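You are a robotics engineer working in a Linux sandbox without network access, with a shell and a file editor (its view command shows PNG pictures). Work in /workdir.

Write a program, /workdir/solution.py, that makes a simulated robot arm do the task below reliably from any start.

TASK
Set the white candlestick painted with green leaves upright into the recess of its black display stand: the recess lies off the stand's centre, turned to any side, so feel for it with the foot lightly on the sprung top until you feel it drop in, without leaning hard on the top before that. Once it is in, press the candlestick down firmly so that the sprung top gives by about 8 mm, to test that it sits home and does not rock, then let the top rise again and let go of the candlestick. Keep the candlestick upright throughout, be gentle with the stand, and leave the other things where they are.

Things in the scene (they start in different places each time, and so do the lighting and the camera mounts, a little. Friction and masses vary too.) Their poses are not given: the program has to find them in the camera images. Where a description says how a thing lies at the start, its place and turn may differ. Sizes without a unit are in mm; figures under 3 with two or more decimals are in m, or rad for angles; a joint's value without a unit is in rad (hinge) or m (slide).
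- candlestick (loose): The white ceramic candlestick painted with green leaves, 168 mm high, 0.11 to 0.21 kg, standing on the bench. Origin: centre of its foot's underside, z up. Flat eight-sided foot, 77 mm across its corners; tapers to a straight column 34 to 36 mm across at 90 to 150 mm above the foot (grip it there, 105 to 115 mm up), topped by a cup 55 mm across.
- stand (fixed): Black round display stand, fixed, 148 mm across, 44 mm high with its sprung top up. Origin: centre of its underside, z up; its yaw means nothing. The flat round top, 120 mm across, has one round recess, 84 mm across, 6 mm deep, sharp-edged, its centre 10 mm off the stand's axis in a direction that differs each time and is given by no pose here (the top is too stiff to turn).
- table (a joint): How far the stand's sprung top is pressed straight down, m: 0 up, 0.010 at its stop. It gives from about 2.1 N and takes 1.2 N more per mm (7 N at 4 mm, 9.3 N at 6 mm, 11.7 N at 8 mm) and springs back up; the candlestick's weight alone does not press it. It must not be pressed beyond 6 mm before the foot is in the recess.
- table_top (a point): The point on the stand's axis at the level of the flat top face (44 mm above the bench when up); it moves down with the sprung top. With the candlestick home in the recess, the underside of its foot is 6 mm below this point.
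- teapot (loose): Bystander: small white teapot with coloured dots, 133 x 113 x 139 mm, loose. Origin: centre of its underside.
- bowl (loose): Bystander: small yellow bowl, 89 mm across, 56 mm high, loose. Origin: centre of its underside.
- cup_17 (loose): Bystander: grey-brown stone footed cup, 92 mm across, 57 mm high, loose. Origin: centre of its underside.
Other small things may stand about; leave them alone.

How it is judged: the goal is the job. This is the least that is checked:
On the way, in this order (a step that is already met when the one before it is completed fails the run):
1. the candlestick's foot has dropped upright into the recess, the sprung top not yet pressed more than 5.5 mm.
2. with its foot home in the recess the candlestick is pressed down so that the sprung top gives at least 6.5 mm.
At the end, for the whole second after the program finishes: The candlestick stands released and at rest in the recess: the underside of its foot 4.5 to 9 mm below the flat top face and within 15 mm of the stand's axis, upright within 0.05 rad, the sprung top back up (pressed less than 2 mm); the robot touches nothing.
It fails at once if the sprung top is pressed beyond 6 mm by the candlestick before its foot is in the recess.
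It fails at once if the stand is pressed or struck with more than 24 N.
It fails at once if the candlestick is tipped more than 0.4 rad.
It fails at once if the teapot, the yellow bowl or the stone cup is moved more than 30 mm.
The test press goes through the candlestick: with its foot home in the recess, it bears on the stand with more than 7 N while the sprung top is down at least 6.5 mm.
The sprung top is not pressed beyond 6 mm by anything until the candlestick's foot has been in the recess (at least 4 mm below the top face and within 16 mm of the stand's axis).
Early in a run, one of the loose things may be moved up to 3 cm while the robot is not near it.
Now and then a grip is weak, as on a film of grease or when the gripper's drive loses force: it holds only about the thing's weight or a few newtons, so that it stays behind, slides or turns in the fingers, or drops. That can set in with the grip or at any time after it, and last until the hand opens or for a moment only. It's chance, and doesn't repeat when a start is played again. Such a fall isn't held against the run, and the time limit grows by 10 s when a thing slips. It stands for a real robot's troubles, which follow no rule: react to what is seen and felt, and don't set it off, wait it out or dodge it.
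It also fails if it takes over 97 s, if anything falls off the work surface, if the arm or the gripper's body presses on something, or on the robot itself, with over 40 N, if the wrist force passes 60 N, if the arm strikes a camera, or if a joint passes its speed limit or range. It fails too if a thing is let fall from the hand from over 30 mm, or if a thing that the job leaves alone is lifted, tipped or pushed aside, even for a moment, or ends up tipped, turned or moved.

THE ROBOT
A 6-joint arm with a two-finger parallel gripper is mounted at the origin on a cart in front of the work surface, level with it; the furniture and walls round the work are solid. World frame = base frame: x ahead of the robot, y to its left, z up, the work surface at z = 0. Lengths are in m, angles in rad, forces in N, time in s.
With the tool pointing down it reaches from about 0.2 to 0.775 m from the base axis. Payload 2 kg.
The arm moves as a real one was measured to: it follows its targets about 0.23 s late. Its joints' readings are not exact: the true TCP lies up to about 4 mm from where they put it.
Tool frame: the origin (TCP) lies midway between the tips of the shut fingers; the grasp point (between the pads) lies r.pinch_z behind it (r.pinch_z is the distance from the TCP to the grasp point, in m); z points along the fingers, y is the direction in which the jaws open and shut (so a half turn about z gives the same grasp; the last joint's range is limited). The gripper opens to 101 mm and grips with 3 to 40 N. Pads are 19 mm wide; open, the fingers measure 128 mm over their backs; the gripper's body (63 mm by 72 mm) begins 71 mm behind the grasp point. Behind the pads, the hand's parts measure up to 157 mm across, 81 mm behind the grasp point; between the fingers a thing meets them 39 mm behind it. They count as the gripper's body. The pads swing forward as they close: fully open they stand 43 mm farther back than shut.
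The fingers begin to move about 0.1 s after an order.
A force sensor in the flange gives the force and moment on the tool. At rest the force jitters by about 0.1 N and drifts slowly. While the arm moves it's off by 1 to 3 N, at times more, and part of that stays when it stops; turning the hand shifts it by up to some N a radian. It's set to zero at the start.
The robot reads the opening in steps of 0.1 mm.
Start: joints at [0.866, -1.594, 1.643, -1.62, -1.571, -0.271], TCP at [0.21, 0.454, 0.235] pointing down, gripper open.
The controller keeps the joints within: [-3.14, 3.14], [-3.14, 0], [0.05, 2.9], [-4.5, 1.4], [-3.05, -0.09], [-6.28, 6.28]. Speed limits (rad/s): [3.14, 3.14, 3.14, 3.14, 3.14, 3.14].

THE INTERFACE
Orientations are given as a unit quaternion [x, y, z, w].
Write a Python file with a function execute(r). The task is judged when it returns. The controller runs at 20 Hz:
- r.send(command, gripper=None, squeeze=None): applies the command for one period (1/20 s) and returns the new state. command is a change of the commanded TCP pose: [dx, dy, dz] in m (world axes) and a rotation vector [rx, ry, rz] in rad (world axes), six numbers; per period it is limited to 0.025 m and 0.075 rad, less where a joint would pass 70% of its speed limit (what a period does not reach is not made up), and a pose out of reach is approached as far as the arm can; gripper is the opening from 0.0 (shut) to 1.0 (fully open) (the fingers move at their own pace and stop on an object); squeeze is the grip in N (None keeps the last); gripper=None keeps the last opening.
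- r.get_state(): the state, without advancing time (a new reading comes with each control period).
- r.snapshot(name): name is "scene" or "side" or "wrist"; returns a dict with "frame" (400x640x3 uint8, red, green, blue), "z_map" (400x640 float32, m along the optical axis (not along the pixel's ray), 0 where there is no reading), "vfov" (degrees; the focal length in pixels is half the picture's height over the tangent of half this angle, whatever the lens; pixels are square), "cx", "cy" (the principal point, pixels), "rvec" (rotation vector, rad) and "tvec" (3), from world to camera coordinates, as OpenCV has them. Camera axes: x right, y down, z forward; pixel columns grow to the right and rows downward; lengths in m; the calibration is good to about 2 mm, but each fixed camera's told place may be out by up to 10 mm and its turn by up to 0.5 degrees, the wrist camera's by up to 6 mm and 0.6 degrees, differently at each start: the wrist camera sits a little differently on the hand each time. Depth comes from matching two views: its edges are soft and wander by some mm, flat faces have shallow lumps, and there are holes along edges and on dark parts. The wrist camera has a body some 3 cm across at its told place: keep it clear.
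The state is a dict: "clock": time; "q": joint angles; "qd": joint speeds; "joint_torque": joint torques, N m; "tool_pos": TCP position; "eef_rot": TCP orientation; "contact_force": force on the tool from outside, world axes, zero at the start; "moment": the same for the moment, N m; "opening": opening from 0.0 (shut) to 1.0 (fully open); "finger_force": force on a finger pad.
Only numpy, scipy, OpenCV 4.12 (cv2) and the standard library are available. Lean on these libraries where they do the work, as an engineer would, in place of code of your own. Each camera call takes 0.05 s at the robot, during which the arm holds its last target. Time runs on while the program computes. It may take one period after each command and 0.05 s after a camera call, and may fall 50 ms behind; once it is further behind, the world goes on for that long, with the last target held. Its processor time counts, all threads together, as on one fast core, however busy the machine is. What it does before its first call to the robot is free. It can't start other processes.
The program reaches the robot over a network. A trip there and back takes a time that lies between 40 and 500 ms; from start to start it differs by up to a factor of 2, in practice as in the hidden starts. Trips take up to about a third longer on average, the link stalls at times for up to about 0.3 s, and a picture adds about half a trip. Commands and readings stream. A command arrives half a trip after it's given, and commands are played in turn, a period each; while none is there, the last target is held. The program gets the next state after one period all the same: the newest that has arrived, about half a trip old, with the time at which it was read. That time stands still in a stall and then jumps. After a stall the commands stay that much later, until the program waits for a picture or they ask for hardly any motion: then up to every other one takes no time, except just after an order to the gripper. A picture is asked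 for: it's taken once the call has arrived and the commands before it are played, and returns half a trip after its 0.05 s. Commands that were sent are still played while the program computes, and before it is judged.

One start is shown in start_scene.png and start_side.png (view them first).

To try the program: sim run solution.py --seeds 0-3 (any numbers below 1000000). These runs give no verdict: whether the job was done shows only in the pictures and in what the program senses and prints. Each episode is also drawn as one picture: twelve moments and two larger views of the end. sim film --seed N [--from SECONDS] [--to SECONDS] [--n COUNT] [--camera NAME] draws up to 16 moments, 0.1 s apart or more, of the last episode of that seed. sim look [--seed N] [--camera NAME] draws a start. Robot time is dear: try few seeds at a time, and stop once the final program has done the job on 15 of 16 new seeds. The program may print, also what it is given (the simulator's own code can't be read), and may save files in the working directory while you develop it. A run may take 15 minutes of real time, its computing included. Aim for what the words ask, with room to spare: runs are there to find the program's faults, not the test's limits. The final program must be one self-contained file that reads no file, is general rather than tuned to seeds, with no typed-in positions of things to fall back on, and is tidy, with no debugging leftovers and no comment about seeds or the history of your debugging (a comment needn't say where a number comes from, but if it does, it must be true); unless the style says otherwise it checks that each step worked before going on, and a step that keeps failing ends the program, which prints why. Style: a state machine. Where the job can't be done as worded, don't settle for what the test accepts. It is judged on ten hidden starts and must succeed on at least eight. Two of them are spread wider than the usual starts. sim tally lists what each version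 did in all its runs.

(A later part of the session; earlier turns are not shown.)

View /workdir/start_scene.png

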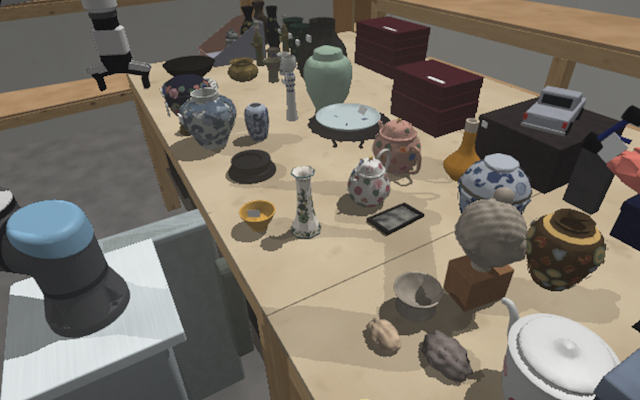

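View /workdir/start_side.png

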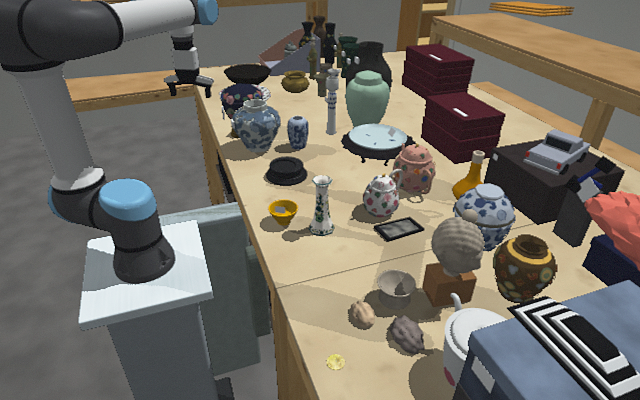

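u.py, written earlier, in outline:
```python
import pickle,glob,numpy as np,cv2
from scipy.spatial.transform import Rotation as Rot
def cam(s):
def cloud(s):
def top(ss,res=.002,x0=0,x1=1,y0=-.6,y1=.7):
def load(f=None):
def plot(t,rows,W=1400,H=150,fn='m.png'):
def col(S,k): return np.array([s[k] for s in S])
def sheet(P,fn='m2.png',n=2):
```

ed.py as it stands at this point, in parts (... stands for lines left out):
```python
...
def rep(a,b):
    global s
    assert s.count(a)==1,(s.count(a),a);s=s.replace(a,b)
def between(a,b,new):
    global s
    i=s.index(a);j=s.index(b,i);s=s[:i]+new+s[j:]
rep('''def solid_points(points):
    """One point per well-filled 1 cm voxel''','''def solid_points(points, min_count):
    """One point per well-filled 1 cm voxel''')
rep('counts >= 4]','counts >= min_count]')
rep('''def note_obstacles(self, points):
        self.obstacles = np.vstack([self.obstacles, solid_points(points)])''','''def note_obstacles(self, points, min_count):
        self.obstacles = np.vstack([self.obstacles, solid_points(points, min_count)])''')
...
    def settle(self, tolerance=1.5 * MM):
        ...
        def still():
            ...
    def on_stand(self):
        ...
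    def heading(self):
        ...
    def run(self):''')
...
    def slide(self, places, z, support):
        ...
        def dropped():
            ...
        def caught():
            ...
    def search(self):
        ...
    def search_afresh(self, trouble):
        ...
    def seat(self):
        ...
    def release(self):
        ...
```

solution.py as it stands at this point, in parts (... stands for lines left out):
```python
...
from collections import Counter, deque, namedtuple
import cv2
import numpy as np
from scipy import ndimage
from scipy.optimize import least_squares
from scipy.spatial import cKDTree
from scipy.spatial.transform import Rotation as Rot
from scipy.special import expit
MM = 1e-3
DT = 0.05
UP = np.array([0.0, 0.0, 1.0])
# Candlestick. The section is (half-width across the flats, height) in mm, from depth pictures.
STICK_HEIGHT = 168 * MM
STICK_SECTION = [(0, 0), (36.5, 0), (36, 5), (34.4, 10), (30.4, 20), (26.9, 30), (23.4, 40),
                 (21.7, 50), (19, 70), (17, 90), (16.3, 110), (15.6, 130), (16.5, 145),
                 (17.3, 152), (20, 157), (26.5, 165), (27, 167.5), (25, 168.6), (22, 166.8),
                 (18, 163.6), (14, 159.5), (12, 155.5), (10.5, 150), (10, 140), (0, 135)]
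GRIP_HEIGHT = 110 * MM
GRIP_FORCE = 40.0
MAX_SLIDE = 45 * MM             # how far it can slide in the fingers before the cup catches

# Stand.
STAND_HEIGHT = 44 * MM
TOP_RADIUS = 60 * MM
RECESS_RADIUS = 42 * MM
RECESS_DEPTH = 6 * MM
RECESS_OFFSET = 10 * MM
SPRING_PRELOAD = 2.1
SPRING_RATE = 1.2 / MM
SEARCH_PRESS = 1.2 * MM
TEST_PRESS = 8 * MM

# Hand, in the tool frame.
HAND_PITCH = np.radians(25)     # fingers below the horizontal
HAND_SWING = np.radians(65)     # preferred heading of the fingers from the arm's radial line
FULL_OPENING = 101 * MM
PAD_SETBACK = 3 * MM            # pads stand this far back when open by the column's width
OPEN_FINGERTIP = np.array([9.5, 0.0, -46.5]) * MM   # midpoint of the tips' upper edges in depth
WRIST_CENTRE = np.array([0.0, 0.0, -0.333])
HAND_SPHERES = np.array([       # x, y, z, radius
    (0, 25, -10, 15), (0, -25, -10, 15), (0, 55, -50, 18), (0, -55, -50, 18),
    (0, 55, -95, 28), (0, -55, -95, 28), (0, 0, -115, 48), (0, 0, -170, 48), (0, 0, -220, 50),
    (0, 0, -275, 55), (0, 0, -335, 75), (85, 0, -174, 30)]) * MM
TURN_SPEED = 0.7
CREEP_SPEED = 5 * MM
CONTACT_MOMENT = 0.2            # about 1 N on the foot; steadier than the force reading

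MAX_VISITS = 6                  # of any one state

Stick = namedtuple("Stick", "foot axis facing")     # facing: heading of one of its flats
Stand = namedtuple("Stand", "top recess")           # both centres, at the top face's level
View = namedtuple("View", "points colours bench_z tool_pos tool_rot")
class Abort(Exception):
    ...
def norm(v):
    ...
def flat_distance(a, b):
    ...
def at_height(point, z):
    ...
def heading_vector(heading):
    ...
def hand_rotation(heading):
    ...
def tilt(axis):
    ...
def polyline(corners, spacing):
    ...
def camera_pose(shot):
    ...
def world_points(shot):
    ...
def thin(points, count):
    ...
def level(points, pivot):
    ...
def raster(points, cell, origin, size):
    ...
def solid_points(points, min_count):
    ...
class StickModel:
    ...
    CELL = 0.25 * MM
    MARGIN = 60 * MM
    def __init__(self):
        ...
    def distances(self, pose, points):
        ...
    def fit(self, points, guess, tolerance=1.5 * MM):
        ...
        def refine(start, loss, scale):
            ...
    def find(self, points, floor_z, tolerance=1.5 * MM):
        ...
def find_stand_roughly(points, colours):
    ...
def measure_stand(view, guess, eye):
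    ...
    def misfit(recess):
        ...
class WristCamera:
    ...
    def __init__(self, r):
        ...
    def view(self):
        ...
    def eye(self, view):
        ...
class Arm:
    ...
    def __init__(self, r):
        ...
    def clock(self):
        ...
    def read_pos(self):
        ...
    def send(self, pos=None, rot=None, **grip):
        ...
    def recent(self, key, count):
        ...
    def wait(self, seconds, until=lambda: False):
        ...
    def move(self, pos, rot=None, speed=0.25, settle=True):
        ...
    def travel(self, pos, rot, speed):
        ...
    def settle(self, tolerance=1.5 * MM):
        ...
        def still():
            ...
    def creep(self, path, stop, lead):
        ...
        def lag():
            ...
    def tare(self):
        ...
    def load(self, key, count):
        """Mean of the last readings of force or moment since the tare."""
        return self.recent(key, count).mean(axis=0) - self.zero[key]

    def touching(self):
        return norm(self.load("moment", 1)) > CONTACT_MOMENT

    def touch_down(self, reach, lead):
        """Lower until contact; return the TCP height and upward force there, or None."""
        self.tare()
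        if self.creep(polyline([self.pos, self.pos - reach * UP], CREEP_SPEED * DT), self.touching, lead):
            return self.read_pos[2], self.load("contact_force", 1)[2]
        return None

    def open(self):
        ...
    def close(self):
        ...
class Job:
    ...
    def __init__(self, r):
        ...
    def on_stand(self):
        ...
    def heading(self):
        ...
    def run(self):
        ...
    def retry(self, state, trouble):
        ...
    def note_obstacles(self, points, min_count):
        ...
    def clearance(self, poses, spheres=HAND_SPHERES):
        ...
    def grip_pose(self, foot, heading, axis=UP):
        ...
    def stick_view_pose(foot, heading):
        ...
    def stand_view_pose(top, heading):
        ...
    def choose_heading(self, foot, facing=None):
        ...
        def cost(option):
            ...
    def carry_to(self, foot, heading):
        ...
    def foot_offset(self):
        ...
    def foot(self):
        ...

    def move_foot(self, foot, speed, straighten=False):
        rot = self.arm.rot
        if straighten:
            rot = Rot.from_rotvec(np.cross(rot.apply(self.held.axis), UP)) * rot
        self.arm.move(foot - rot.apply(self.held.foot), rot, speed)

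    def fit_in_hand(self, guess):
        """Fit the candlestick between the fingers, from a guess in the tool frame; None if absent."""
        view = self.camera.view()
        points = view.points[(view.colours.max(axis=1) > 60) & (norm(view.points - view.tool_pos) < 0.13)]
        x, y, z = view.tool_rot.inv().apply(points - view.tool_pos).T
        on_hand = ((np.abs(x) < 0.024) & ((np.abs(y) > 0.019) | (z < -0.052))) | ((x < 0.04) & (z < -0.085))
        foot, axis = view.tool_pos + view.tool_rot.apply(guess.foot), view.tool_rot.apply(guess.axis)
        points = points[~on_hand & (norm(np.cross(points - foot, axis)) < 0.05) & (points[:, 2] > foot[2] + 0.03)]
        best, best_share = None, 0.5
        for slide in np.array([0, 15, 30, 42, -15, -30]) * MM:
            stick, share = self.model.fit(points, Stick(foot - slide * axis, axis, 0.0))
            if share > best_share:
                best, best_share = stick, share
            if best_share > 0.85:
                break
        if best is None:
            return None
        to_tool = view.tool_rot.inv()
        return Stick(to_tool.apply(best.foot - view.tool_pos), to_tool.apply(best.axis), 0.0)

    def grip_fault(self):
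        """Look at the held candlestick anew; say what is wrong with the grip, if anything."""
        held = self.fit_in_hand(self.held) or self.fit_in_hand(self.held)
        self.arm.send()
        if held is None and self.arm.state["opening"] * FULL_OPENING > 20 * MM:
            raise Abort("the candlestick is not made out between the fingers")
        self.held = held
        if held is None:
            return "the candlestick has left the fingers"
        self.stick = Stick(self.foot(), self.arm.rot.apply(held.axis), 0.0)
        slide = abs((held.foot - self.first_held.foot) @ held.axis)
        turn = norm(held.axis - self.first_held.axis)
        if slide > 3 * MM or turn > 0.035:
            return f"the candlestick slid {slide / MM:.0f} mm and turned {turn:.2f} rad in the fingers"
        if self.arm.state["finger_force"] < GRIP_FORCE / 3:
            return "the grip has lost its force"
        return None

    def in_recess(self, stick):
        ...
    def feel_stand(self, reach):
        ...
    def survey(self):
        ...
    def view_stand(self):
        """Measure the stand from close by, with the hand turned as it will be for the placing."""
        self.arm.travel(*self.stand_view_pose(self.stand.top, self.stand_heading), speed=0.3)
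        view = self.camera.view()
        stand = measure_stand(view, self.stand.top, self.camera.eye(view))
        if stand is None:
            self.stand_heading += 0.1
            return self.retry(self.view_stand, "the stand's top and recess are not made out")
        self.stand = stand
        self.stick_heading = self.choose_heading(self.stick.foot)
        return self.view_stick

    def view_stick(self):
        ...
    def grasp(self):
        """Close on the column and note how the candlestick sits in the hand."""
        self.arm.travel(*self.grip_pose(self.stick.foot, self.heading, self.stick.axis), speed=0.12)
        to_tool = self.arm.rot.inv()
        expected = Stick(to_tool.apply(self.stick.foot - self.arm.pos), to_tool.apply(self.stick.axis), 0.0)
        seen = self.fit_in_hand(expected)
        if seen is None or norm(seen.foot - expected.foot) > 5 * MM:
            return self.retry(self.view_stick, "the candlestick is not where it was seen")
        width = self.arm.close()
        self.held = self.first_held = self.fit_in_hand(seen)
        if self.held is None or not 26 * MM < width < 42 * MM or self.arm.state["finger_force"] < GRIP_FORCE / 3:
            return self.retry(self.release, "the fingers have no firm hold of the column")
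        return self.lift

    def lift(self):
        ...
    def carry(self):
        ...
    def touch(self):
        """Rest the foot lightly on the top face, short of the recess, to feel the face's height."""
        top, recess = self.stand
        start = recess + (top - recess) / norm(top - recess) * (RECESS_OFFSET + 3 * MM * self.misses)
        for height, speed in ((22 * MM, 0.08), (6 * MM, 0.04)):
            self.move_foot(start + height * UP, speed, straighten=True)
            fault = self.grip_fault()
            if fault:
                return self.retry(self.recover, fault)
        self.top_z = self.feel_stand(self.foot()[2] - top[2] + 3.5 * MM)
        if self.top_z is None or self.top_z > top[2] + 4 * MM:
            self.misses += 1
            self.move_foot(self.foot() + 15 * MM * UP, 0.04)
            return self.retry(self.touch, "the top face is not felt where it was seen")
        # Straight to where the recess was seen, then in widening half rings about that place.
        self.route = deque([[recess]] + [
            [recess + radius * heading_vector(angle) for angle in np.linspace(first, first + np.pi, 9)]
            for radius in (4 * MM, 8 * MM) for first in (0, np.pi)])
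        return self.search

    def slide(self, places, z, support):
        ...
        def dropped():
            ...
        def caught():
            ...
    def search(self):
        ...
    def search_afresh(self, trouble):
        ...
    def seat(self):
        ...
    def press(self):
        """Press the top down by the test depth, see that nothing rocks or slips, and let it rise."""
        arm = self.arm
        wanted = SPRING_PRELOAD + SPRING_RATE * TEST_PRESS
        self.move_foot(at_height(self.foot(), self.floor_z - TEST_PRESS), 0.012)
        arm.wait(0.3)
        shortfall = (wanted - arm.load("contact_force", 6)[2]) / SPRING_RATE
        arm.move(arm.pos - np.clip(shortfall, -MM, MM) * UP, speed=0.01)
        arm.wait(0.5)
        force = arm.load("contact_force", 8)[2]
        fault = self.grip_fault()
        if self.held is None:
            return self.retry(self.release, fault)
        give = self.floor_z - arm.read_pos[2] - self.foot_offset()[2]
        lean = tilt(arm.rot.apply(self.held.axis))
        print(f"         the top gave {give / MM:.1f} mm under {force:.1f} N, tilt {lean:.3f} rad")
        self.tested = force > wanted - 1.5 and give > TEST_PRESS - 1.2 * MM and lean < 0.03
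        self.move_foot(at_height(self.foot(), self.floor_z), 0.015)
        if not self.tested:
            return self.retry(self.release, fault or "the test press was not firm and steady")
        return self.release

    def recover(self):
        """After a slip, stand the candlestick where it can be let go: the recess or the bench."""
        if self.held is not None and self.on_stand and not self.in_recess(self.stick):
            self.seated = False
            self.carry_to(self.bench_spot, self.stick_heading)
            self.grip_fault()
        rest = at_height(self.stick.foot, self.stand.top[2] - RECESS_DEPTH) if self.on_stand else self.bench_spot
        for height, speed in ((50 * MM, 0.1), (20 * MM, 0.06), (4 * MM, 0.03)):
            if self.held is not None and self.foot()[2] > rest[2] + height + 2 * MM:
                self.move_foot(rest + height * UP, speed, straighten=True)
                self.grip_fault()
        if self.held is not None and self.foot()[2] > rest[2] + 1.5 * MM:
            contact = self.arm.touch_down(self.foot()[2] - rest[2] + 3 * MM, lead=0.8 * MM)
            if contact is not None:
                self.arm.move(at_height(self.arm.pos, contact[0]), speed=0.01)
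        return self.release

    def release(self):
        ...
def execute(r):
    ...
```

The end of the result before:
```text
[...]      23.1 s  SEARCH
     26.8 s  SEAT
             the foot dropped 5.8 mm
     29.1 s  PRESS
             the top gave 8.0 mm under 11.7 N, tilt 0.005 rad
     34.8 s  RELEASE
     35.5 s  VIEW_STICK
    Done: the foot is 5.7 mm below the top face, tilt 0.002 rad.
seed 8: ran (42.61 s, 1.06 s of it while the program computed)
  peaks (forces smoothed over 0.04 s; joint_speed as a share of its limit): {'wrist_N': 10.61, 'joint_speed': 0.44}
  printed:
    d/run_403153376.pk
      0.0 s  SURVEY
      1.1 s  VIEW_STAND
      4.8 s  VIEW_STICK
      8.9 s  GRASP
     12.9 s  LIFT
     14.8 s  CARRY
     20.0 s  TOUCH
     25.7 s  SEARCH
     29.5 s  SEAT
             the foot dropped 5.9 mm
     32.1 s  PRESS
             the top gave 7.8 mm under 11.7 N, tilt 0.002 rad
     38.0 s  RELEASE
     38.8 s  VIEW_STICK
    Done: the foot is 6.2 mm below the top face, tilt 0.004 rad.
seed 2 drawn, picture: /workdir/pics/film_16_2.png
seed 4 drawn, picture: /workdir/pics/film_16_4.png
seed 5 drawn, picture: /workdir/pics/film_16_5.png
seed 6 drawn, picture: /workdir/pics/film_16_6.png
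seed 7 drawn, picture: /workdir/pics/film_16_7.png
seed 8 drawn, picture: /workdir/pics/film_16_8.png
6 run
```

```bash
cd /workdir; sed -i 's/^TURN_SPEED = 0.7/TURN_SPEED = 0.55/; s/self.stand_heading), speed=0.3)/self.stand_heading), speed=0.25)/' solution.py
cat > inj.py <<'E'

def _inject(state,delay,kw,fake=True):
    F={'n':None,'on':False,'done':False};o=getattr(Job,state);os_=Arm.send
    def w(self):
        if not F['done'] and F['n'] is None:F['n']=delay
        return o(self)
    w.__name__=state;setattr(Job,state,w)
    def send(self,pos=None,rot=None,**g):
        if g.get('gripper')==1.0:F['on']=False
        if F['n'] is not None and not F['done']:
            F['n']-=1
            if F['n']<0:g=dict(kw);F['done']=F['on']=True;print('   INJECT',self.clock)
        os_(self,pos,rot,**g)
        if F['on'] and fake:self.state=dict(self.state,finger_force=38.)
    Arm.send=send
def _bias(d):
    global measure_stand
    o=measure_stand
    def measure_stand(*a):
        s=o(*a);u=(s.recess-s.top)/norm(s.recess-s.top);return Stand(s.top,s.recess+d*np.cross(UP,u))
E
mk(){ (cat solution.py inj.py; echo "$2"; cat log.py) > $1; }
mk fa.py "_inject('carry',40,dict(gripper=.36,squeeze=3))"
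mk fb.py "_inject('press',0,dict(squeeze=3))"
mk fc.py "_inject('search',0,dict(squeeze=3))"
mk fd.py "_bias(.0085)"
for f in fa fb fc fd; do echo == $f; sim run $f.py --seeds 9; done
```

```text
== fa
seed 9: ran (79.38 s, 2.58 s of it while the program computed)
  peaks (forces smoothed over 0.04 s; joint_speed as a share of its limit): {'wrist_N': 10.4, 'joint_speed': 0.3}
  printed:
    d/run_792151562.pk
      0.1 s  SURVEY
      1.1 s  VIEW_STAND
      5.4 s  VIEW_STICK
     10.6 s  GRASP
             the fingers have no firm hold of the column
     15.0 s  RELEASE
     16.1 s  VIEW_STICK
     18.1 s  GRASP
     21.9 s  LIFT
     23.6 s  CARRY
       INJECT 25.525
             the candlestick slid 35 mm and turned 0.07 rad in the fingers
     30.2 s  RECOVER
     43.3 s  RELEASE
     44.0 s  VIEW_STICK
     46.0 s  GRASP
     49.7 s  LIFT
     51.3 s  CARRY
     58.1 s  TOUCH
     63.6 s  SEARCH
     66.8 s  SEAT
             the foot dropped 6.0 mm
     69.2 s  PRESS
             the top gave 8.0 mm under 11.8 N, tilt 0.003 rad
     75.0 s  RELEASE
     75.8 s  VIEW_STICK
    Done: the foot is 6.5 mm below the top face, tilt 0.000 rad.
seed 9 drawn, picture: /workdir/pics/film_17_9.png
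1 run
== fb
seed 9: ran (66.71 s, 1.8 s of it while the program computed)
  peaks (forces smoothed over 0.04 s; joint_speed as a share of its limit): {'wrist_N': 10.02, 'joint_speed': 0.3}
  printed:
    d/run_1119071857.pk
      0.0 s  SURVEY
      1.1 s  VIEW_STAND
      5.5 s  VIEW_STICK
     10.7 s  GRASP
             the fingers have no firm hold of the column
     14.8 s  RELEASE
     15.8 s  VIEW_STICK
     17.9 s  GRASP
     21.5 s  LIFT
     23.1 s  CARRY
     29.7 s  TOUCH
     35.4 s  SEARCH
     38.9 s  SEAT
             the foot dropped 5.1 mm
     41.2 s  PRESS
       INJECT 41.1917
             the top gave 7.2 mm under 9.7 N, tilt 0.004 rad
             the test press was not firm and steady
     46.8 s  RELEASE
     47.5 s  VIEW_STICK
     49.5 s  GRASP
     53.2 s  LIFT
     54.5 s  SEAT
             the foot dropped 6.1 mm
     56.7 s  PRESS
             the top gave 8.2 mm under 11.4 N, tilt 0.006 rad
     62.3 s  RELEASE
     63.1 s  VIEW_STICK
    Done: the foot is 6.6 mm below the top face, tilt 0.001 rad.
seed 9 drawn, picture: /workdir/pics/film_18_9.png
1 run
== fc
seed 9: ran (44.1 s, 0.83 s of it while the program computed)
  peaks (forces smoothed over 0.04 s; joint_speed as a share of its limit): {'wrist_N': 9.75, 'joint_speed': 0.3}
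  printed:
    d/run_1386552834.pk
      0.0 s  SURVEY
      0.9 s  VIEW_STAND
      5.2 s  VIEW_STICK
     10.3 s  GRASP
     14.3 s  LIFT
     15.8 s  CARRY
     22.5 s  TOUCH
     28.0 s  SEARCH
       INJECT 28.0083
     31.6 s  SEAT
             the foot dropped 5.5 mm
     33.9 s  PRESS
             the top gave 8.0 mm under 10.7 N, tilt 0.013 rad
     39.8 s  RELEASE
     40.5 s  VIEW_STICK
    Done: the foot is 6.4 mm below the top face, tilt 0.001 rad.
seed 9 drawn, picture: /workdir/pics/film_19_9.png
1 run
== fd
seed 9: ran (55.28 s, 1.69 s of it while the program computed)
  peaks (forces smoothed over 0.04 s; joint_speed as a share of its limit): {'wrist_N': 10.12, 'joint_speed': 0.3}
  printed:
    d/run_1552462091.pk
      0.0 s  SURVEY
      1.0 s  VIEW_STAND
      5.3 s  VIEW_STICK
     10.5 s  GRASP
     14.5 s  LIFT
     16.3 s  CARRY
     22.9 s  TOUCH
     28.5 s  SEARCH
     42.7 s  SEAT
             the foot dropped 6.0 mm
     45.2 s  PRESS
             the top gave 8.0 mm under 11.7 N, tilt 0.003 rad
     50.9 s  RELEASE
     51.7 s  VIEW_STICK
    Done: the foot is 6.5 mm below the top face, tilt 0.002 rad.
seed 9 drawn, picture: /workdir/pics/film_20_9.png
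1 run
```

```bash
cd /workdir; python3 -c "
from u import *
for f in ('792151562','1119071857','1386552834'):
  S,P=load('d/run_%s.pk'%f)
  i=[k for k,s in enumerate(S) if s['g']==0][0]
  print([(round(s['clock'],2),round(s['opening']*101,1),round(s['finger_force'],1)) for s in S[i+8:i+30]])
S,P=load('d/run_792151562.pk');t=col(S,'clock')
plot(t,[('p',col(S,'tool_pos')),('F',col(S,'contact_force')),('op',col(S,'opening').clip(0,.4)),('ff',col(S,'finger_force'))],H=180)
sheet([p for p in P if 14<p['st']['clock']<46][:9],n=3)
"
```

View /workdir/m.png

View /workdir/m2.png

```text
[(14.26, 75.4, 0.0), (14.3, 69.5, 0.0), (14.35, 61.6, 0.0), (14.41, 51.8, 0.0), (14.45, 44.2, 0.0), (14.51, 35.6, 0.0), (14.55, 31.4, 35.0), (14.61, 31.3, 36.4), (14.66, 31.3, 36.4), (14.71, 31.3, 36.4), (14.76, 31.7, 25.2), (14.81, 32.0, 14.5), (14.86, 32.1, 13.3), (14.91, 32.1, 13.1), (14.96, 32.1, 13.0), (15.01, 32.1, 13.0), (15.37, 32.1, 13.0), (15.42, 32.1, 13.0), (15.47, 32.1, 13.0), (15.52, 34.2, 0.0), (15.57, 40.4, 0.0), (15.61, 45.6, 0.0)]
[(14.15, 74.3, 0.0), (14.2, 66.9, 0.0), (14.25, 58.9, 0.0), (14.3, 50.2, 0.0), (14.34, 42.7, 0.0), (14.4, 34.5, 0.0), (14.45, 31.4, 36.4), (14.5, 31.4, 36.4), (14.55, 31.4, 36.4), (14.6, 31.4, 36.4), (14.65, 32.0, 15.3), (14.7, 32.3, 8.7), (14.75, 32.3, 8.0), (14.8, 32.3, 7.9), (14.85, 32.3, 7.9), (15.15, 32.3, 7.9), (15.19, 32.3, 7.9), (15.25, 32.3, 7.9), (15.3, 34.3, 0.0), (15.35, 40.5, 0.0), (15.4, 46.8, 0.0), (15.45, 53.3, 0.0)]
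[(13.77, 75.4, 0.0), (13.82, 68.1, 0.0), (13.87, 60.3, 0.0), (13.91, 53.1, 0.0), (13.97, 42.7, 0.0), (14.02, 35.6, 0.0), (14.07, 31.4, 36.5), (14.12, 31.4, 36.5), (14.17, 31.4, 36.5), (14.22, 31.4, 36.5), (14.27, 31.4, 36.5), (14.48, 31.4, 36.5), (14.53, 31.4, 36.5), (14.58, 31.4, 36.5), (14.63, 31.4, 36.4), (14.68, 31.4, 36.2), (14.73, 31.4, 36.2), (14.78, 31.4, 36.2), (14.83, 31.4, 36.2), (14.88, 31.4, 36.2), (14.93, 31.4, 36.2), (14.98, 31.4, 36.2)]
```

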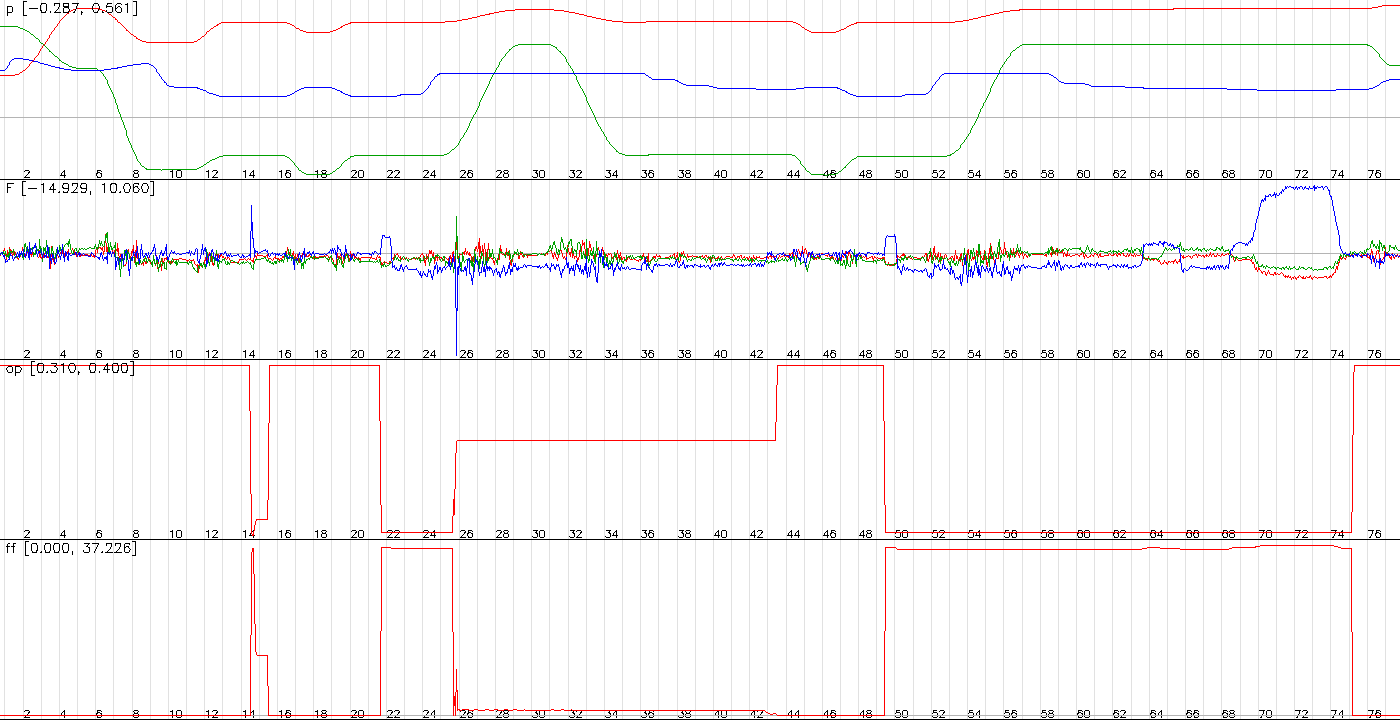

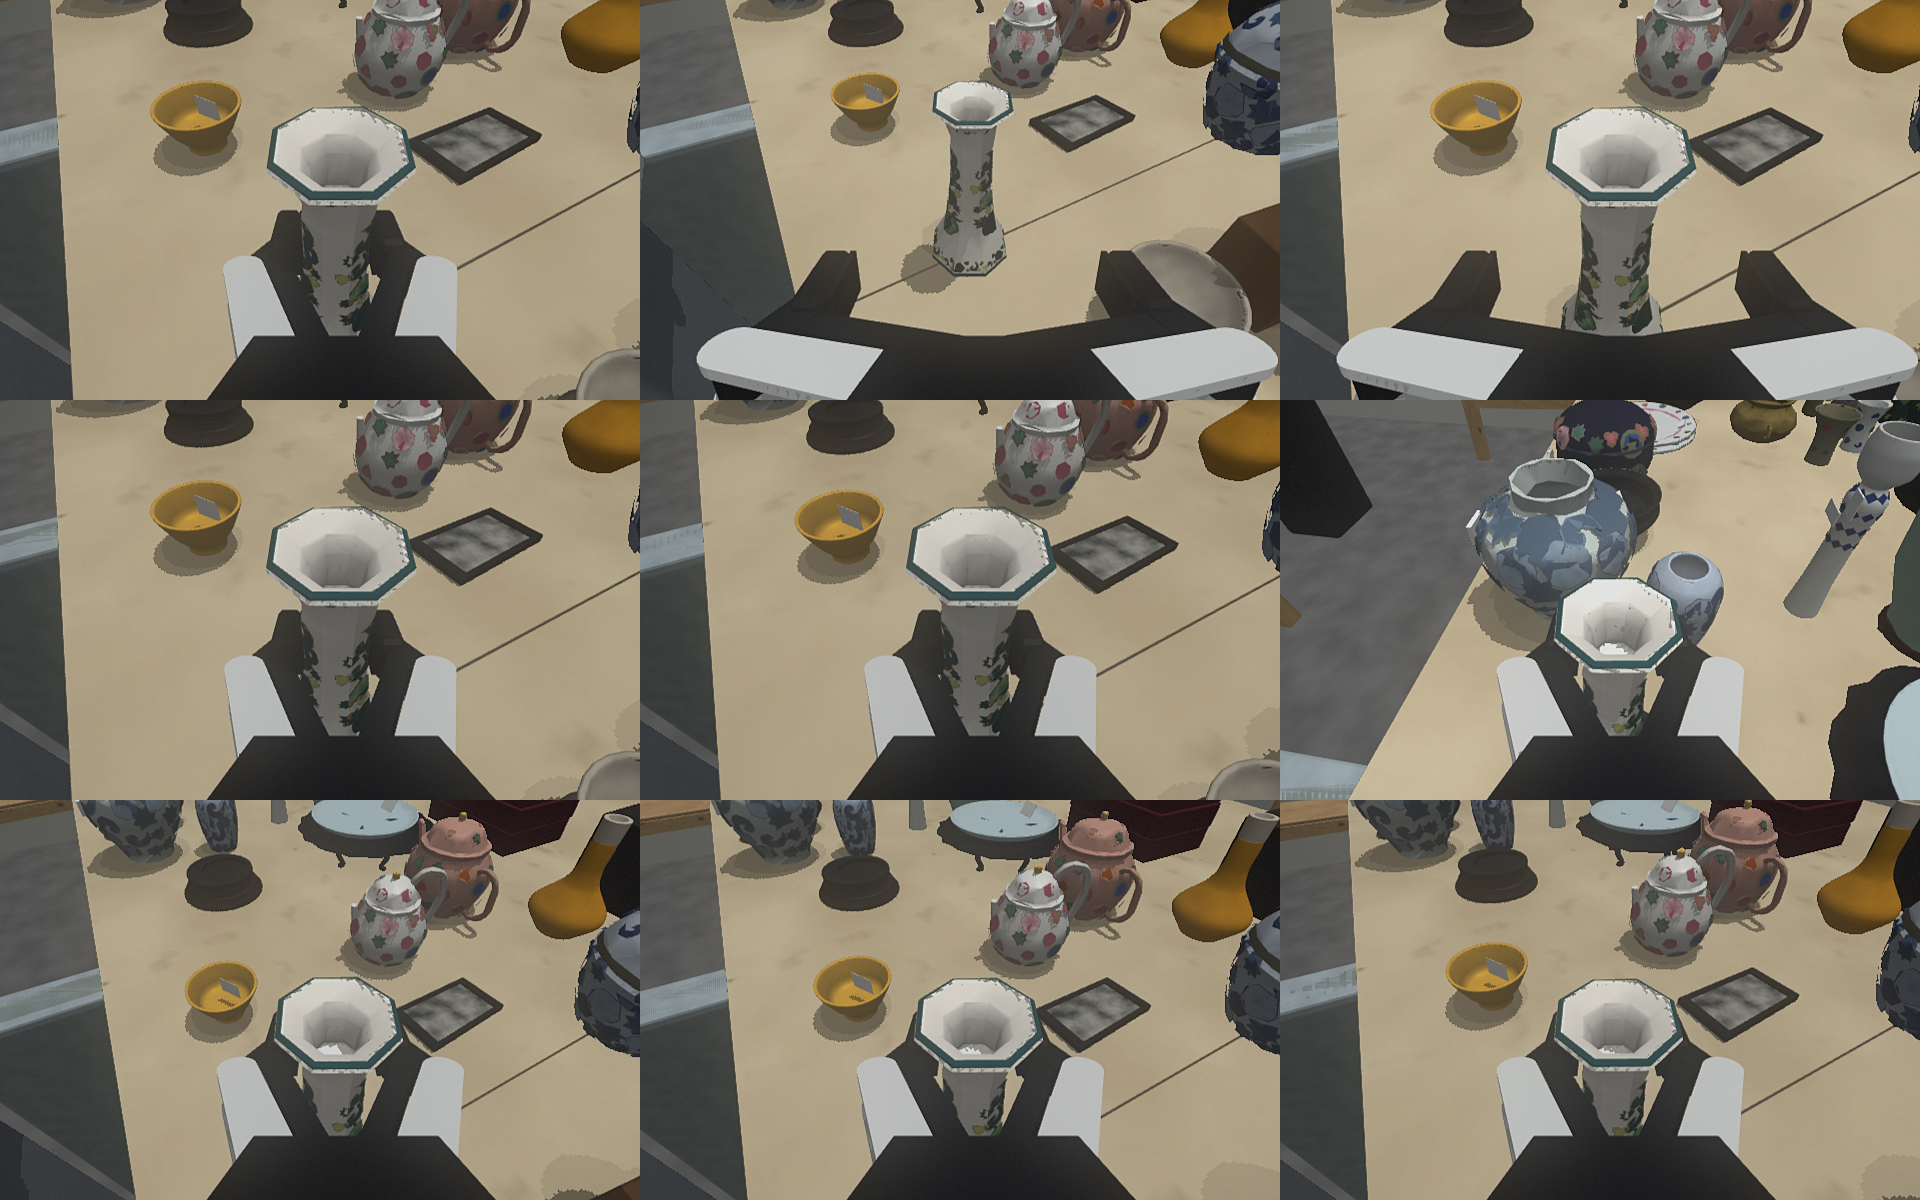

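```bash
cd /workdir; cat > ed2.py <<'E'
exec(open('ed.py').read().split("rep('''def solid")[0])
s=s.replace('< GRIP_FORCE / 3','< WEAK_GRIP')
rep('GRIP_FORCE = 40.0\n','GRIP_FORCE = 40.0\nWEAK_GRIP = 0.7 * GRIP_FORCE\n')
between('    def touch_down(','    def open(','''    def touch_down(self, reach, lead, speed=CREEP_SPEED):
        """Lower until contact; return the TCP height and upward force there, or None."""
        self.tare()
        if self.creep(polyline([self.pos, self.pos - reach * UP], speed * DT), self.touching, lead):
            return self.read_pos[2], self.load("contact_force", 1)[2]
        return None

    def lower(self, reach, lead, speed=CREEP_SPEED):
        """Lower by reach or until contact, and take back any overshoot."""
        contact = self.touch_down(reach, lead, speed)
        if contact is not None:
            self.move(at_height(self.pos, contact[0]), speed=0.01)

''')
rep('''    def fit_in_hand(''','''    def hover_over(self, place):
        """Bring the foot upright to just above place, feeling for it having slid down on the way."""
        self.move_foot(at_height(place, min(self.foot()[2], place[2] + 40 * MM)), 0.1, straighten=True)
        self.arm.lower(self.foot()[2] - place[2] - HOVER, lead=3.5 * MM, speed=0.02)
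        return self.grip_fault()

    def fit_in_hand(''')
rep('SEARCH_PRESS = ','HOVER = 5 * MM\nSEARCH_PRESS = ')
between('        for height, speed in ((22','        self.top_z = self.feel','''        fault = self.hover_over(start)
        if fault:
            return self.retry(self.recover, fault)
''')
between('        for height, speed in ((50','        return self.release\n\n    def release','''        if self.held is not None and self.foot()[2] > rest[2] + 1.5 * HOVER:
            self.hover_over(rest)
        if self.held is not None and self.foot()[2] > rest[2] + 1.5 * MM:
            self.arm.lower(self.foot()[2] - rest[2] + 3 * MM, lead=0.8 * MM)
''')
open('solution.py','w').write(s)
E
python3 ed2.py; sed -n '/^class Job/,$p' solution.py; awk 'length>112' solution.py
mk(){ (cat solution.py inj.py; echo "$2"; cat log.py) > $1; }
mk fa.py "_inject('touch',30,dict(gripper=.36,squeeze=3))"
mk fb.py "_inject('lift',0,dict(gripper=.36,squeeze=3))"
for f in fa fb; do echo == $f; sim run $f.py --seeds 10; done
```

```text
class Job:
    """Each state is a method that does its step, checks it and returns the next state."""

    def __init__(self, r):
        self.model = StickModel()
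        self.r = r
        self.arm = Arm(r)
        self.camera = WristCamera(r)
        self.pinch = np.array([0, 0, -r.pinch_z - PAD_SETBACK])     # column's axis, tool frame
        self.obstacles = np.empty((0, 3))
        self.stick = None           # where the candlestick was last seen
        self.stand = None
        self.bench_spot = None      # where it was picked up, so a free place to put it back
        self.held = None            # its foot and axis in the tool frame, now ...
        self.first_held = None      # ... and just after the grasp
        self.stick_heading = self.stand_heading = None
        self.route = deque()        # what is left of the search: legs of places for the foot
        self.top_z = self.floor_z = None    # foot heights felt on the top and in the recess
        self.misses = 0
        self.seated = self.tested = False
        self.trouble = "no fault noted"

    @property
    def on_stand(self):
        return flat_distance(self.stick.foot, self.stand.top) < TOP_RADIUS

    @property
    def heading(self):
        return self.stand_heading if self.on_stand else self.stick_heading

    def run(self):
        state, visits = self.survey, Counter()
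        while state is not None:
            name = state.__name__.upper()
            visits[name] += 1
            if visits[name] > MAX_VISITS:
                raise Abort(f"{name} keeps failing: {self.trouble}")
            print(f"{self.arm.clock:5.1f} s  {name}")
            state = state()

    def retry(self, state, trouble):
        self.trouble = trouble
        print(f"         {trouble}")
        return state

    # ---- planning

    def note_obstacles(self, points, min_count):
        self.obstacles = np.vstack([self.obstacles, solid_points(points, min_count)])
        self.obstacles = self.obstacles[flat_distance(self.obstacles, self.stick.foot) > 0.07]

    def clearance(self, poses, spheres=HAND_SPHERES):
        centres = np.array([pos + rot.apply(spheres[:, :3]) for pos, rot in poses])
        return (cKDTree(self.obstacles).query(centres)[0] - spheres[:, 3]).min()

    def grip_pose(self, foot, heading, axis=UP):
        rot = hand_rotation(heading)
        return foot + GRIP_HEIGHT * axis - rot.apply(self.pinch), rot

    @staticmethod
    def stick_view_pose(foot, heading):
        return foot - 0.09 * heading_vector(heading) + 0.15 * UP, hand_rotation(heading)

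    @staticmethod
    def stand_view_pose(top, heading):
        return top - 0.11 * heading_vector(heading) + 0.19 * UP, hand_rotation(heading)

    def choose_heading(self, foot, facing=None):
        """A heading for the hand at this foot with room for hand and arm, on the flats if possible."""
        preferred = np.arctan2(foot[1], foot[0]) + HAND_SWING
        options = [(preferred + swing, 0.5) for swing in np.radians(np.arange(-30, 41, 10))]
        if facing is not None:
            nearest = facing + np.round((preferred - facing) / (np.pi / 4)) * np.pi / 4
            options += [(h, 0.0) for h in nearest + np.radians([-45, 0, 45]) if -0.53 < h - preferred < 0.7]

        def cost(option):
            heading, handicap = option
            poses = [self.grip_pose(foot, heading), self.stick_view_pose(foot, heading)]
            reach = np.array([norm((pos + rot.apply(WRIST_CENTRE))[:2]) for pos, rot in poses])
            cramped = max(0, 0.035 - self.clearance(poses))
            awkward = max(0, 0.30 - reach.min(), reach.max() - 0.72)
            return handicap + abs(heading - preferred) + 100 * cramped + 30 * awkward

        return min(options, key=cost)[0]

    def carry_to(self, foot, heading):
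        """Rise and cross to above foot, high enough to clear everything even after a slide."""
        start = self.arm.pos
        goal, rot = self.grip_pose(foot, heading)
        turn = (rot * self.arm.rot.inv()).as_rotvec()
        down = rot.inv().apply(-UP)
        radius = 0.06
        spheres = np.vstack([HAND_SPHERES + [0, 0, 0, 0.02]] + [
            np.r_[self.pinch + drop * down, radius] for drop in (0.05, GRIP_HEIGHT + MAX_SLIDE - 0.045)])
        lowest = self.grip_pose(self.stand.top + (MAX_SLIDE + 8 * MM) * UP, heading)[0][2]
        for z in np.arange(lowest, lowest + 0.25, 0.01):
            poses = [(at_height(start + s * (goal - start), z), Rot.from_rotvec(s * turn) * self.arm.rot)
                     for s in np.linspace(0, 1, 20)]
            if self.clearance(poses, spheres) > 0:
                break
        else:
            raise Abort("no clear way to carry the candlestick")
        self.arm.move(at_height(start, z), speed=0.15, settle=False)
        self.arm.travel(at_height(goal, z), rot, speed=0.2)

    # ---- the candlestick in the hand

    def foot_offset(self):
        return self.arm.rot.apply(self.held.foot)

    def foot(self):
        return self.arm.pos + self.foot_offset()

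    def move_foot(self, foot, speed, straighten=False):
        rot = self.arm.rot
        if straighten:
            rot = Rot.from_rotvec(np.cross(rot.apply(self.held.axis), UP)) * rot
        self.arm.move(foot - rot.apply(self.held.foot), rot, speed)

    def hover_over(self, place):
        """Bring the foot upright to just above place, feeling for it having slid down on the way."""
        self.move_foot(at_height(place, min(self.foot()[2], place[2] + 40 * MM)), 0.1, straighten=True)
        self.arm.lower(self.foot()[2] - place[2] - HOVER, lead=3.5 * MM, speed=0.02)
        return self.grip_fault()

    def fit_in_hand(self, guess):
        """Fit the candlestick between the fingers, from a guess in the tool frame; None if absent."""
        view = self.camera.view()
        points = view.points[(view.colours.max(axis=1) > 60) & (norm(view.points - view.tool_pos) < 0.13)]
        x, y, z = view.tool_rot.inv().apply(points - view.tool_pos).T
        on_hand = ((np.abs(x) < 0.024) & ((np.abs(y) > 0.019) | (z < -0.052))) | ((x < 0.04) & (z < -0.085))
        foot, axis = view.tool_pos + view.tool_rot.apply(guess.foot), view.tool_rot.apply(guess.axis)
        points = points[~on_hand & (norm(np.cross(points - foot, axis)) < 0.05) & (points[:, 2] > foot[2] + 0.03)]
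        best, best_share = None, 0.5
        for slide in np.array([0, 15, 30, 42, -15, -30]) * MM:
            stick, share = self.model.fit(points, Stick(foot - slide * axis, axis, 0.0))
            if share > best_share:
                best, best_share = stick, share
            if best_share > 0.85:
                break
        if best is None:
            return None
        to_tool = view.tool_rot.inv()
        return Stick(to_tool.apply(best.foot - view.tool_pos), to_tool.apply(best.axis), 0.0)

    def grip_fault(self):
        """Look at the held candlestick anew; say what is wrong with the grip, if anything."""
        held = self.fit_in_hand(self.held) or self.fit_in_hand(self.held)
        self.arm.send()
        if held is None and self.arm.state["opening"] * FULL_OPENING > 20 * MM:
            raise Abort("the candlestick is not made out between the fingers")
        self.held = held
        if held is None:
            return "the candlestick has left the fingers"
        self.stick = Stick(self.foot(), self.arm.rot.apply(held.axis), 0.0)
        slide = abs((held.foot - self.first_held.foot) @ held.axis)
        turn = norm(held.axis - self.first_held.axis)
        if slide > 3 * MM or turn > 0.035:
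            return f"the candlestick slid {slide / MM:.0f} mm and turned {turn:.2f} rad in the fingers"
        if self.arm.state["finger_force"] < WEAK_GRIP:
            return "the grip has lost its force"
        return None

    def in_recess(self, stick):
        return (flat_distance(stick.foot, self.stand.recess) < 12 * MM and tilt(stick.axis) < 0.04
                and stick.foot[2] < self.stand.top[2] - 3.5 * MM)

    def feel_stand(self, reach):
        """Lower the foot onto the stand; return its height with the top just unpressed, or None."""
        contact = self.arm.touch_down(reach, lead=1.5 * MM)
        if contact is None:
            return None
        z, force = contact
        return z + self.foot_offset()[2] + np.clip((force - SPRING_PRELOAD) / SPRING_RATE, 0, 1.5 * MM)

    # ---- states

    def survey(self):
        """Find the candlestick, the stand and the obstacles with the fixed cameras."""
        clouds = []
        for name in ("scene", "side"):
            points, colours = world_points(self.r.snapshot(name))
            keep = ((norm(points[:, :2]) < 1.0) & (points[:, 0] > 0.15) & (points[:, 2] > -0.03)
                    & ((flat_distance(points, self.arm.pos) > 0.15) | (points[:, 2] < self.arm.pos[2] - 0.02)))
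            points, bench_z = level(points[keep], np.array([0.5, 0.0, 0.0]))
            clouds.append((points - bench_z * UP, colours[keep]))
        points, colours = (np.vstack(part) for part in zip(*clouds))
        in_reach = norm(points[:, :2]) < 0.88
        top = find_stand_roughly(points[in_reach], colours[in_reach])
        self.stick = self.model.find(clouds[0][0], 0.0, 4 * MM) or self.model.find(clouds[1][0], 0.0, 4 * MM)
        if top is None or self.stick is None:
            return self.retry(self.survey, f"the {'stand' if top is None else 'candlestick'} is not seen")
        self.stand = Stand(top, None)
        self.note_obstacles(points, min_count=4)
        self.stand_heading = self.choose_heading(top)
        self.arm.move(self.arm.pos + 0.06 * UP, settle=False)
        return self.view_stand

    def view_stand(self):
        """Measure the stand from close by, with the hand turned as it will be for the placing."""
        self.arm.travel(*self.stand_view_pose(self.stand.top, self.stand_heading), speed=0.25)
        view = self.camera.view()
        stand = measure_stand(view, self.stand.top, self.camera.eye(view))
        if stand is None:
            self.stand_heading += 0.1
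            return self.retry(self.view_stand, "the stand's top and recess are not made out")
        self.stand = stand
        self.stick_heading = self.choose_heading(self.stick.foot)
        return self.view_stick

    def view_stick(self):
        """Look at the standing candlestick: either the job is done or it is to be gripped."""
        floor_z = self.stand.top[2] - (RECESS_DEPTH if self.on_stand else STAND_HEIGHT)
        pos, rot = self.stick_view_pose(at_height(self.stick.foot, floor_z), self.heading)
        if flat_distance(pos, self.arm.pos) > 0.15:
            self.arm.move(at_height(pos, max(self.arm.pos[2], STICK_HEIGHT + 0.1)), rot, speed=0.3, settle=False)
        self.arm.travel(pos, rot, speed=0.15)
        view = self.camera.view()
        stick = self.model.find(view.points[flat_distance(view.points, self.stick.foot) < 0.12], floor_z)
        if stick is None or tilt(stick.axis) > 0.2:
            return self.retry(self.view_stick, "the candlestick is not seen standing")
        self.stick = stick
        self.seated = self.in_recess(stick)
        self.tested &= self.seated
        if self.tested:
            print(f"Done: the foot is {(self.stand.top[2] - stick.foot[2]) / MM:.1f} mm below the top face, "
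                  f"tilt {tilt(stick.axis):.3f} rad.")
            return None
        if not self.on_stand:
            self.bench_spot = stick.foot
            self.note_obstacles(view.points[norm(view.points - self.camera.eye(view)) > 0.22], min_count=30)
            self.stick_heading = self.choose_heading(stick.foot, stick.facing)
        return self.grasp

    def grasp(self):
        """Close on the column and note how the candlestick sits in the hand."""
        self.arm.travel(*self.grip_pose(self.stick.foot, self.heading, self.stick.axis), speed=0.12)
        to_tool = self.arm.rot.inv()
        expected = Stick(to_tool.apply(self.stick.foot - self.arm.pos), to_tool.apply(self.stick.axis), 0.0)
        seen = self.fit_in_hand(expected)
        if seen is None or norm(seen.foot - expected.foot) > 5 * MM:
            return self.retry(self.view_stick, "the candlestick is not where it was seen")
        width = self.arm.close()
        self.held = self.first_held = self.fit_in_hand(seen)
        if self.held is None or not 26 * MM < width < 42 * MM or self.arm.state["finger_force"] < WEAK_GRIP:
            return self.retry(self.release, "the fingers have no firm hold of the column")
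        return self.lift

    def lift(self):
        """Raise the candlestick a little and see that it comes along."""
        self.arm.move(self.arm.pos + (4 if self.seated else 12) * MM * UP, speed=0.04)
        fault = self.grip_fault()
        if fault:
            return self.retry(self.recover, fault)
        if self.seated:
            self.top_z = self.stand.top[2]
            return self.seat
        return self.carry

    def carry(self):
        self.carry_to(self.stand.top, self.stand_heading)
        fault = self.grip_fault()
        return self.retry(self.recover, fault) if fault else self.touch

    def touch(self):
        """Rest the foot lightly on the top face, short of the recess, to feel the face's height."""
        top, recess = self.stand
        start = recess + (top - recess) / norm(top - recess) * (RECESS_OFFSET + 3 * MM * self.misses)
        fault = self.hover_over(start)
        if fault:
            return self.retry(self.recover, fault)
        self.top_z = self.feel_stand(self.foot()[2] - top[2] + 3.5 * MM)
        if self.top_z is None or self.top_z > top[2] + 4 * MM:
            self.misses += 1
            self.move_foot(self.foot() + 15 * MM * UP, 0.04)
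            return self.retry(self.touch, "the top face is not felt where it was seen")
        # Straight to where the recess was seen, then in widening half rings about that place.
        self.route = deque([[recess]] + [
            [recess + radius * heading_vector(angle) for angle in np.linspace(first, first + np.pi, 9)]
            for radius in (4 * MM, 8 * MM) for first in (0, np.pi)])
        return self.search

    def slide(self, places, z, support):
        """Slide the foot through the places, using them up; return whether its load changed on the way."""
        arm = self.arm

        def dropped():
            return arm.load("contact_force", 3)[2] < 0.4 * support

        def caught():
            force = arm.load("contact_force", 3)
            return norm(force[:2]) > support + 1.5 or force[2] > support + 2.0

        while places:
            goal = at_height(places[0], z) - self.foot_offset()
            way = goal - arm.pos
            if arm.creep(polyline([arm.pos, goal], CREEP_SPEED * DT), lambda: dropped() or caught(), lead=2 * MM):
                if caught():
                    sideways = at_height(arm.load("contact_force", 3), 0)
                    step = 1.5 * MM * sideways / max(norm(sideways), 1.0)
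                else:   # the foot has only just cleared the rim: go on a little, to stand off the wall
                    step = 2 * MM * way / max(norm(way), MM)
                arm.move(at_height(arm.read_pos + step, goal[2]), speed=0.01)
                return True
            places.pop(0)
        return False

    def search(self):
        """Slide the foot lightly over the top until the support under it is felt to go."""
        arm = self.arm
        z = self.top_z - SEARCH_PRESS
        self.move_foot(at_height(self.foot(), z), 0.01)
        arm.wait(0.2)
        support = arm.load("contact_force", 5)[2]
        if support < SPRING_PRELOAD / 2 and not arm.touching():
            return self.seat
        while self.route:
            changed = self.slide(self.route[0], z, support)
            fault = self.grip_fault()
            if fault:
                return self.retry(self.recover, fault)
            if changed:
                arm.wait(0.2)
                if arm.load("contact_force", 5)[2] < 0.5 * support:
                    return self.seat
                return self.search_afresh("the foot caught on something")
            self.route.popleft()
        return self.search_afresh("the recess is not felt")

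    def search_afresh(self, trouble):
        """Take the foot off the top and zero the force, then go on with the search."""
        self.seated = False
        self.move_foot(at_height(self.foot(), self.top_z + 3 * MM), 0.02)
        self.arm.tare()
        return self.retry(self.search if self.route else self.touch, trouble)

    def seat(self):
        """Lower the foot to the recess's floor and check that it lies the recess's depth down."""
        self.floor_z = self.feel_stand(self.foot()[2] - self.top_z + RECESS_DEPTH + 3 * MM)
        self.arm.settle()
        fault = self.grip_fault()
        if fault:
            return self.retry(self.recover, fault)
        if self.floor_z is None or self.top_z - self.floor_z < RECESS_DEPTH - 2 * MM:
            return self.search_afresh("the foot is not on the recess's floor")
        print(f"         the foot dropped {(self.top_z - self.floor_z) / MM:.1f} mm")
        self.seated = True
        return self.press

    def press(self):
        """Press the top down by the test depth, see that nothing rocks or slips, and let it rise."""
        arm = self.arm
        wanted = SPRING_PRELOAD + SPRING_RATE * TEST_PRESS
        self.move_foot(at_height(self.foot(), self.floor_z - TEST_PRESS), 0.012)
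        arm.wait(0.3)
        shortfall = (wanted - arm.load("contact_force", 6)[2]) / SPRING_RATE
        arm.move(arm.pos - np.clip(shortfall, -MM, MM) * UP, speed=0.01)
        arm.wait(0.5)
        force = arm.load("contact_force", 8)[2]
        fault = self.grip_fault()
        if self.held is None:
            return self.retry(self.release, fault)
        give = self.floor_z - arm.read_pos[2] - self.foot_offset()[2]
        lean = tilt(arm.rot.apply(self.held.axis))
        print(f"         the top gave {give / MM:.1f} mm under {force:.1f} N, tilt {lean:.3f} rad")
        self.tested = force > wanted - 1.5 and give > TEST_PRESS - 1.2 * MM and lean < 0.03
        self.move_foot(at_height(self.foot(), self.floor_z), 0.015)
        if not self.tested:
            return self.retry(self.release, fault or "the test press was not firm and steady")
        return self.release

    def recover(self):
        """After a slip, stand the candlestick where it can be let go: the recess or the bench."""
        if self.held is not None and self.on_stand and not self.in_recess(self.stick):
            self.seated = False
            self.carry_to(self.bench_spot, self.stick_heading)
            self.grip_fault()
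        rest = at_height(self.stick.foot, self.stand.top[2] - RECESS_DEPTH) if self.on_stand else self.bench_spot
        if self.held is not None and self.foot()[2] > rest[2] + 1.5 * HOVER:
            self.hover_over(rest)
        if self.held is not None and self.foot()[2] > rest[2] + 1.5 * MM:
            self.arm.lower(self.foot()[2] - rest[2] + 3 * MM, lead=0.8 * MM)
        return self.release

    def release(self):
        if not self.arm.open():
            return self.retry(self.release, "the gripper does not open")
        self.held = None
        return self.view_stick


def execute(r):
    try:
        Job(r).run()
    except Abort as reason:
        print(f"Stopped: {reason}.")
        points = points[~on_hand & (norm(np.cross(points - foot, axis)) < 0.05) & (points[:, 2] > foot[2] + 0.03)]
            self.arm.move(at_height(pos, max(self.arm.pos[2], STICK_HEIGHT + 0.1)), rot, speed=0.3, settle=False)
            if arm.creep(polyline([arm.pos, goal], CREEP_SPEED * DT), lambda: dropped() or caught(), lead=2 * MM):
        rest = at_height(self.stick.foot, self.stand.top[2] - RECESS_DEPTH) if self.on_stand else self.bench_spot
== fa
seed 10: ran (83.2 s, 1.89 s of it while the program computed)
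  peaks (forces smoothed over 0.04 s; joint_speed as a share of its limit): {'wrist_N': 9.9, 'joint_speed': 0.41}
  printed:
    d/run_1854806370.pk
      0.1 s  SURVEY
      1.2 s  VIEW_STAND
      5.5 s  VIEW_STICK
     10.3 s  GRASP
     14.0 s  LIFT
     15.8 s  CARRY
     21.8 s  TOUCH
       INJECT 23.2583
             the candlestick slid 37 mm and turned 0.06 rad in the fingers
     24.5 s  RECOVER
     38.1 s  RELEASE
     38.9 s  VIEW_STICK
     40.9 s  GRASP
             the fingers have no firm hold of the column
     44.8 s  RELEASE
     45.8 s  VIEW_STICK
     47.9 s  GRASP
     51.6 s  LIFT
     53.3 s  CARRY
     59.4 s  TOUCH
     66.7 s  SEARCH
     70.5 s  SEAT
             the foot dropped 5.9 mm
     73.0 s  PRESS
             the top gave 7.9 mm under 11.9 N, tilt 0.004 rad
     78.8 s  RELEASE
     79.5 s  VIEW_STICK
    Done: the foot is 6.2 mm below the top face, tilt 0.002 rad.
seed 10 drawn, picture: /workdir/pics/film_21_10.png
1 run
== fb
seed 10: ran (54.53 s, 1.67 s of it while the program computed)
  peaks (forces smoothed over 0.04 s; joint_speed as a share of its limit): {'wrist_N': 9.85, 'joint_speed': 0.42}
  printed:
    d/run_2166404754.pk
      0.1 s  SURVEY
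      1.3 s  VIEW_STAND
      5.5 s  VIEW_STICK
     10.5 s  GRASP
     14.3 s  LIFT
       INJECT 14.3083
             the candlestick slid 12 mm and turned 0.00 rad in the fingers
     16.1 s  RECOVER
     16.1 s  RELEASE
     16.8 s  VIEW_STICK
     18.8 s  GRASP
     22.5 s  LIFT
     24.3 s  CARRY
     30.3 s  TOUCH
     38.0 s  SEARCH
     41.8 s  SEAT
             the foot dropped 5.8 mm
     44.3 s  PRESS
             the top gave 8.0 mm under 11.5 N, tilt 0.006 rad
     50.2 s  RELEASE
     50.9 s  VIEW_STICK
    Done: the foot is 6.1 mm below the top face, tilt 0.001 rad.
seed 10 drawn, picture: /workdir/pics/film_22_10.png
1 run
```

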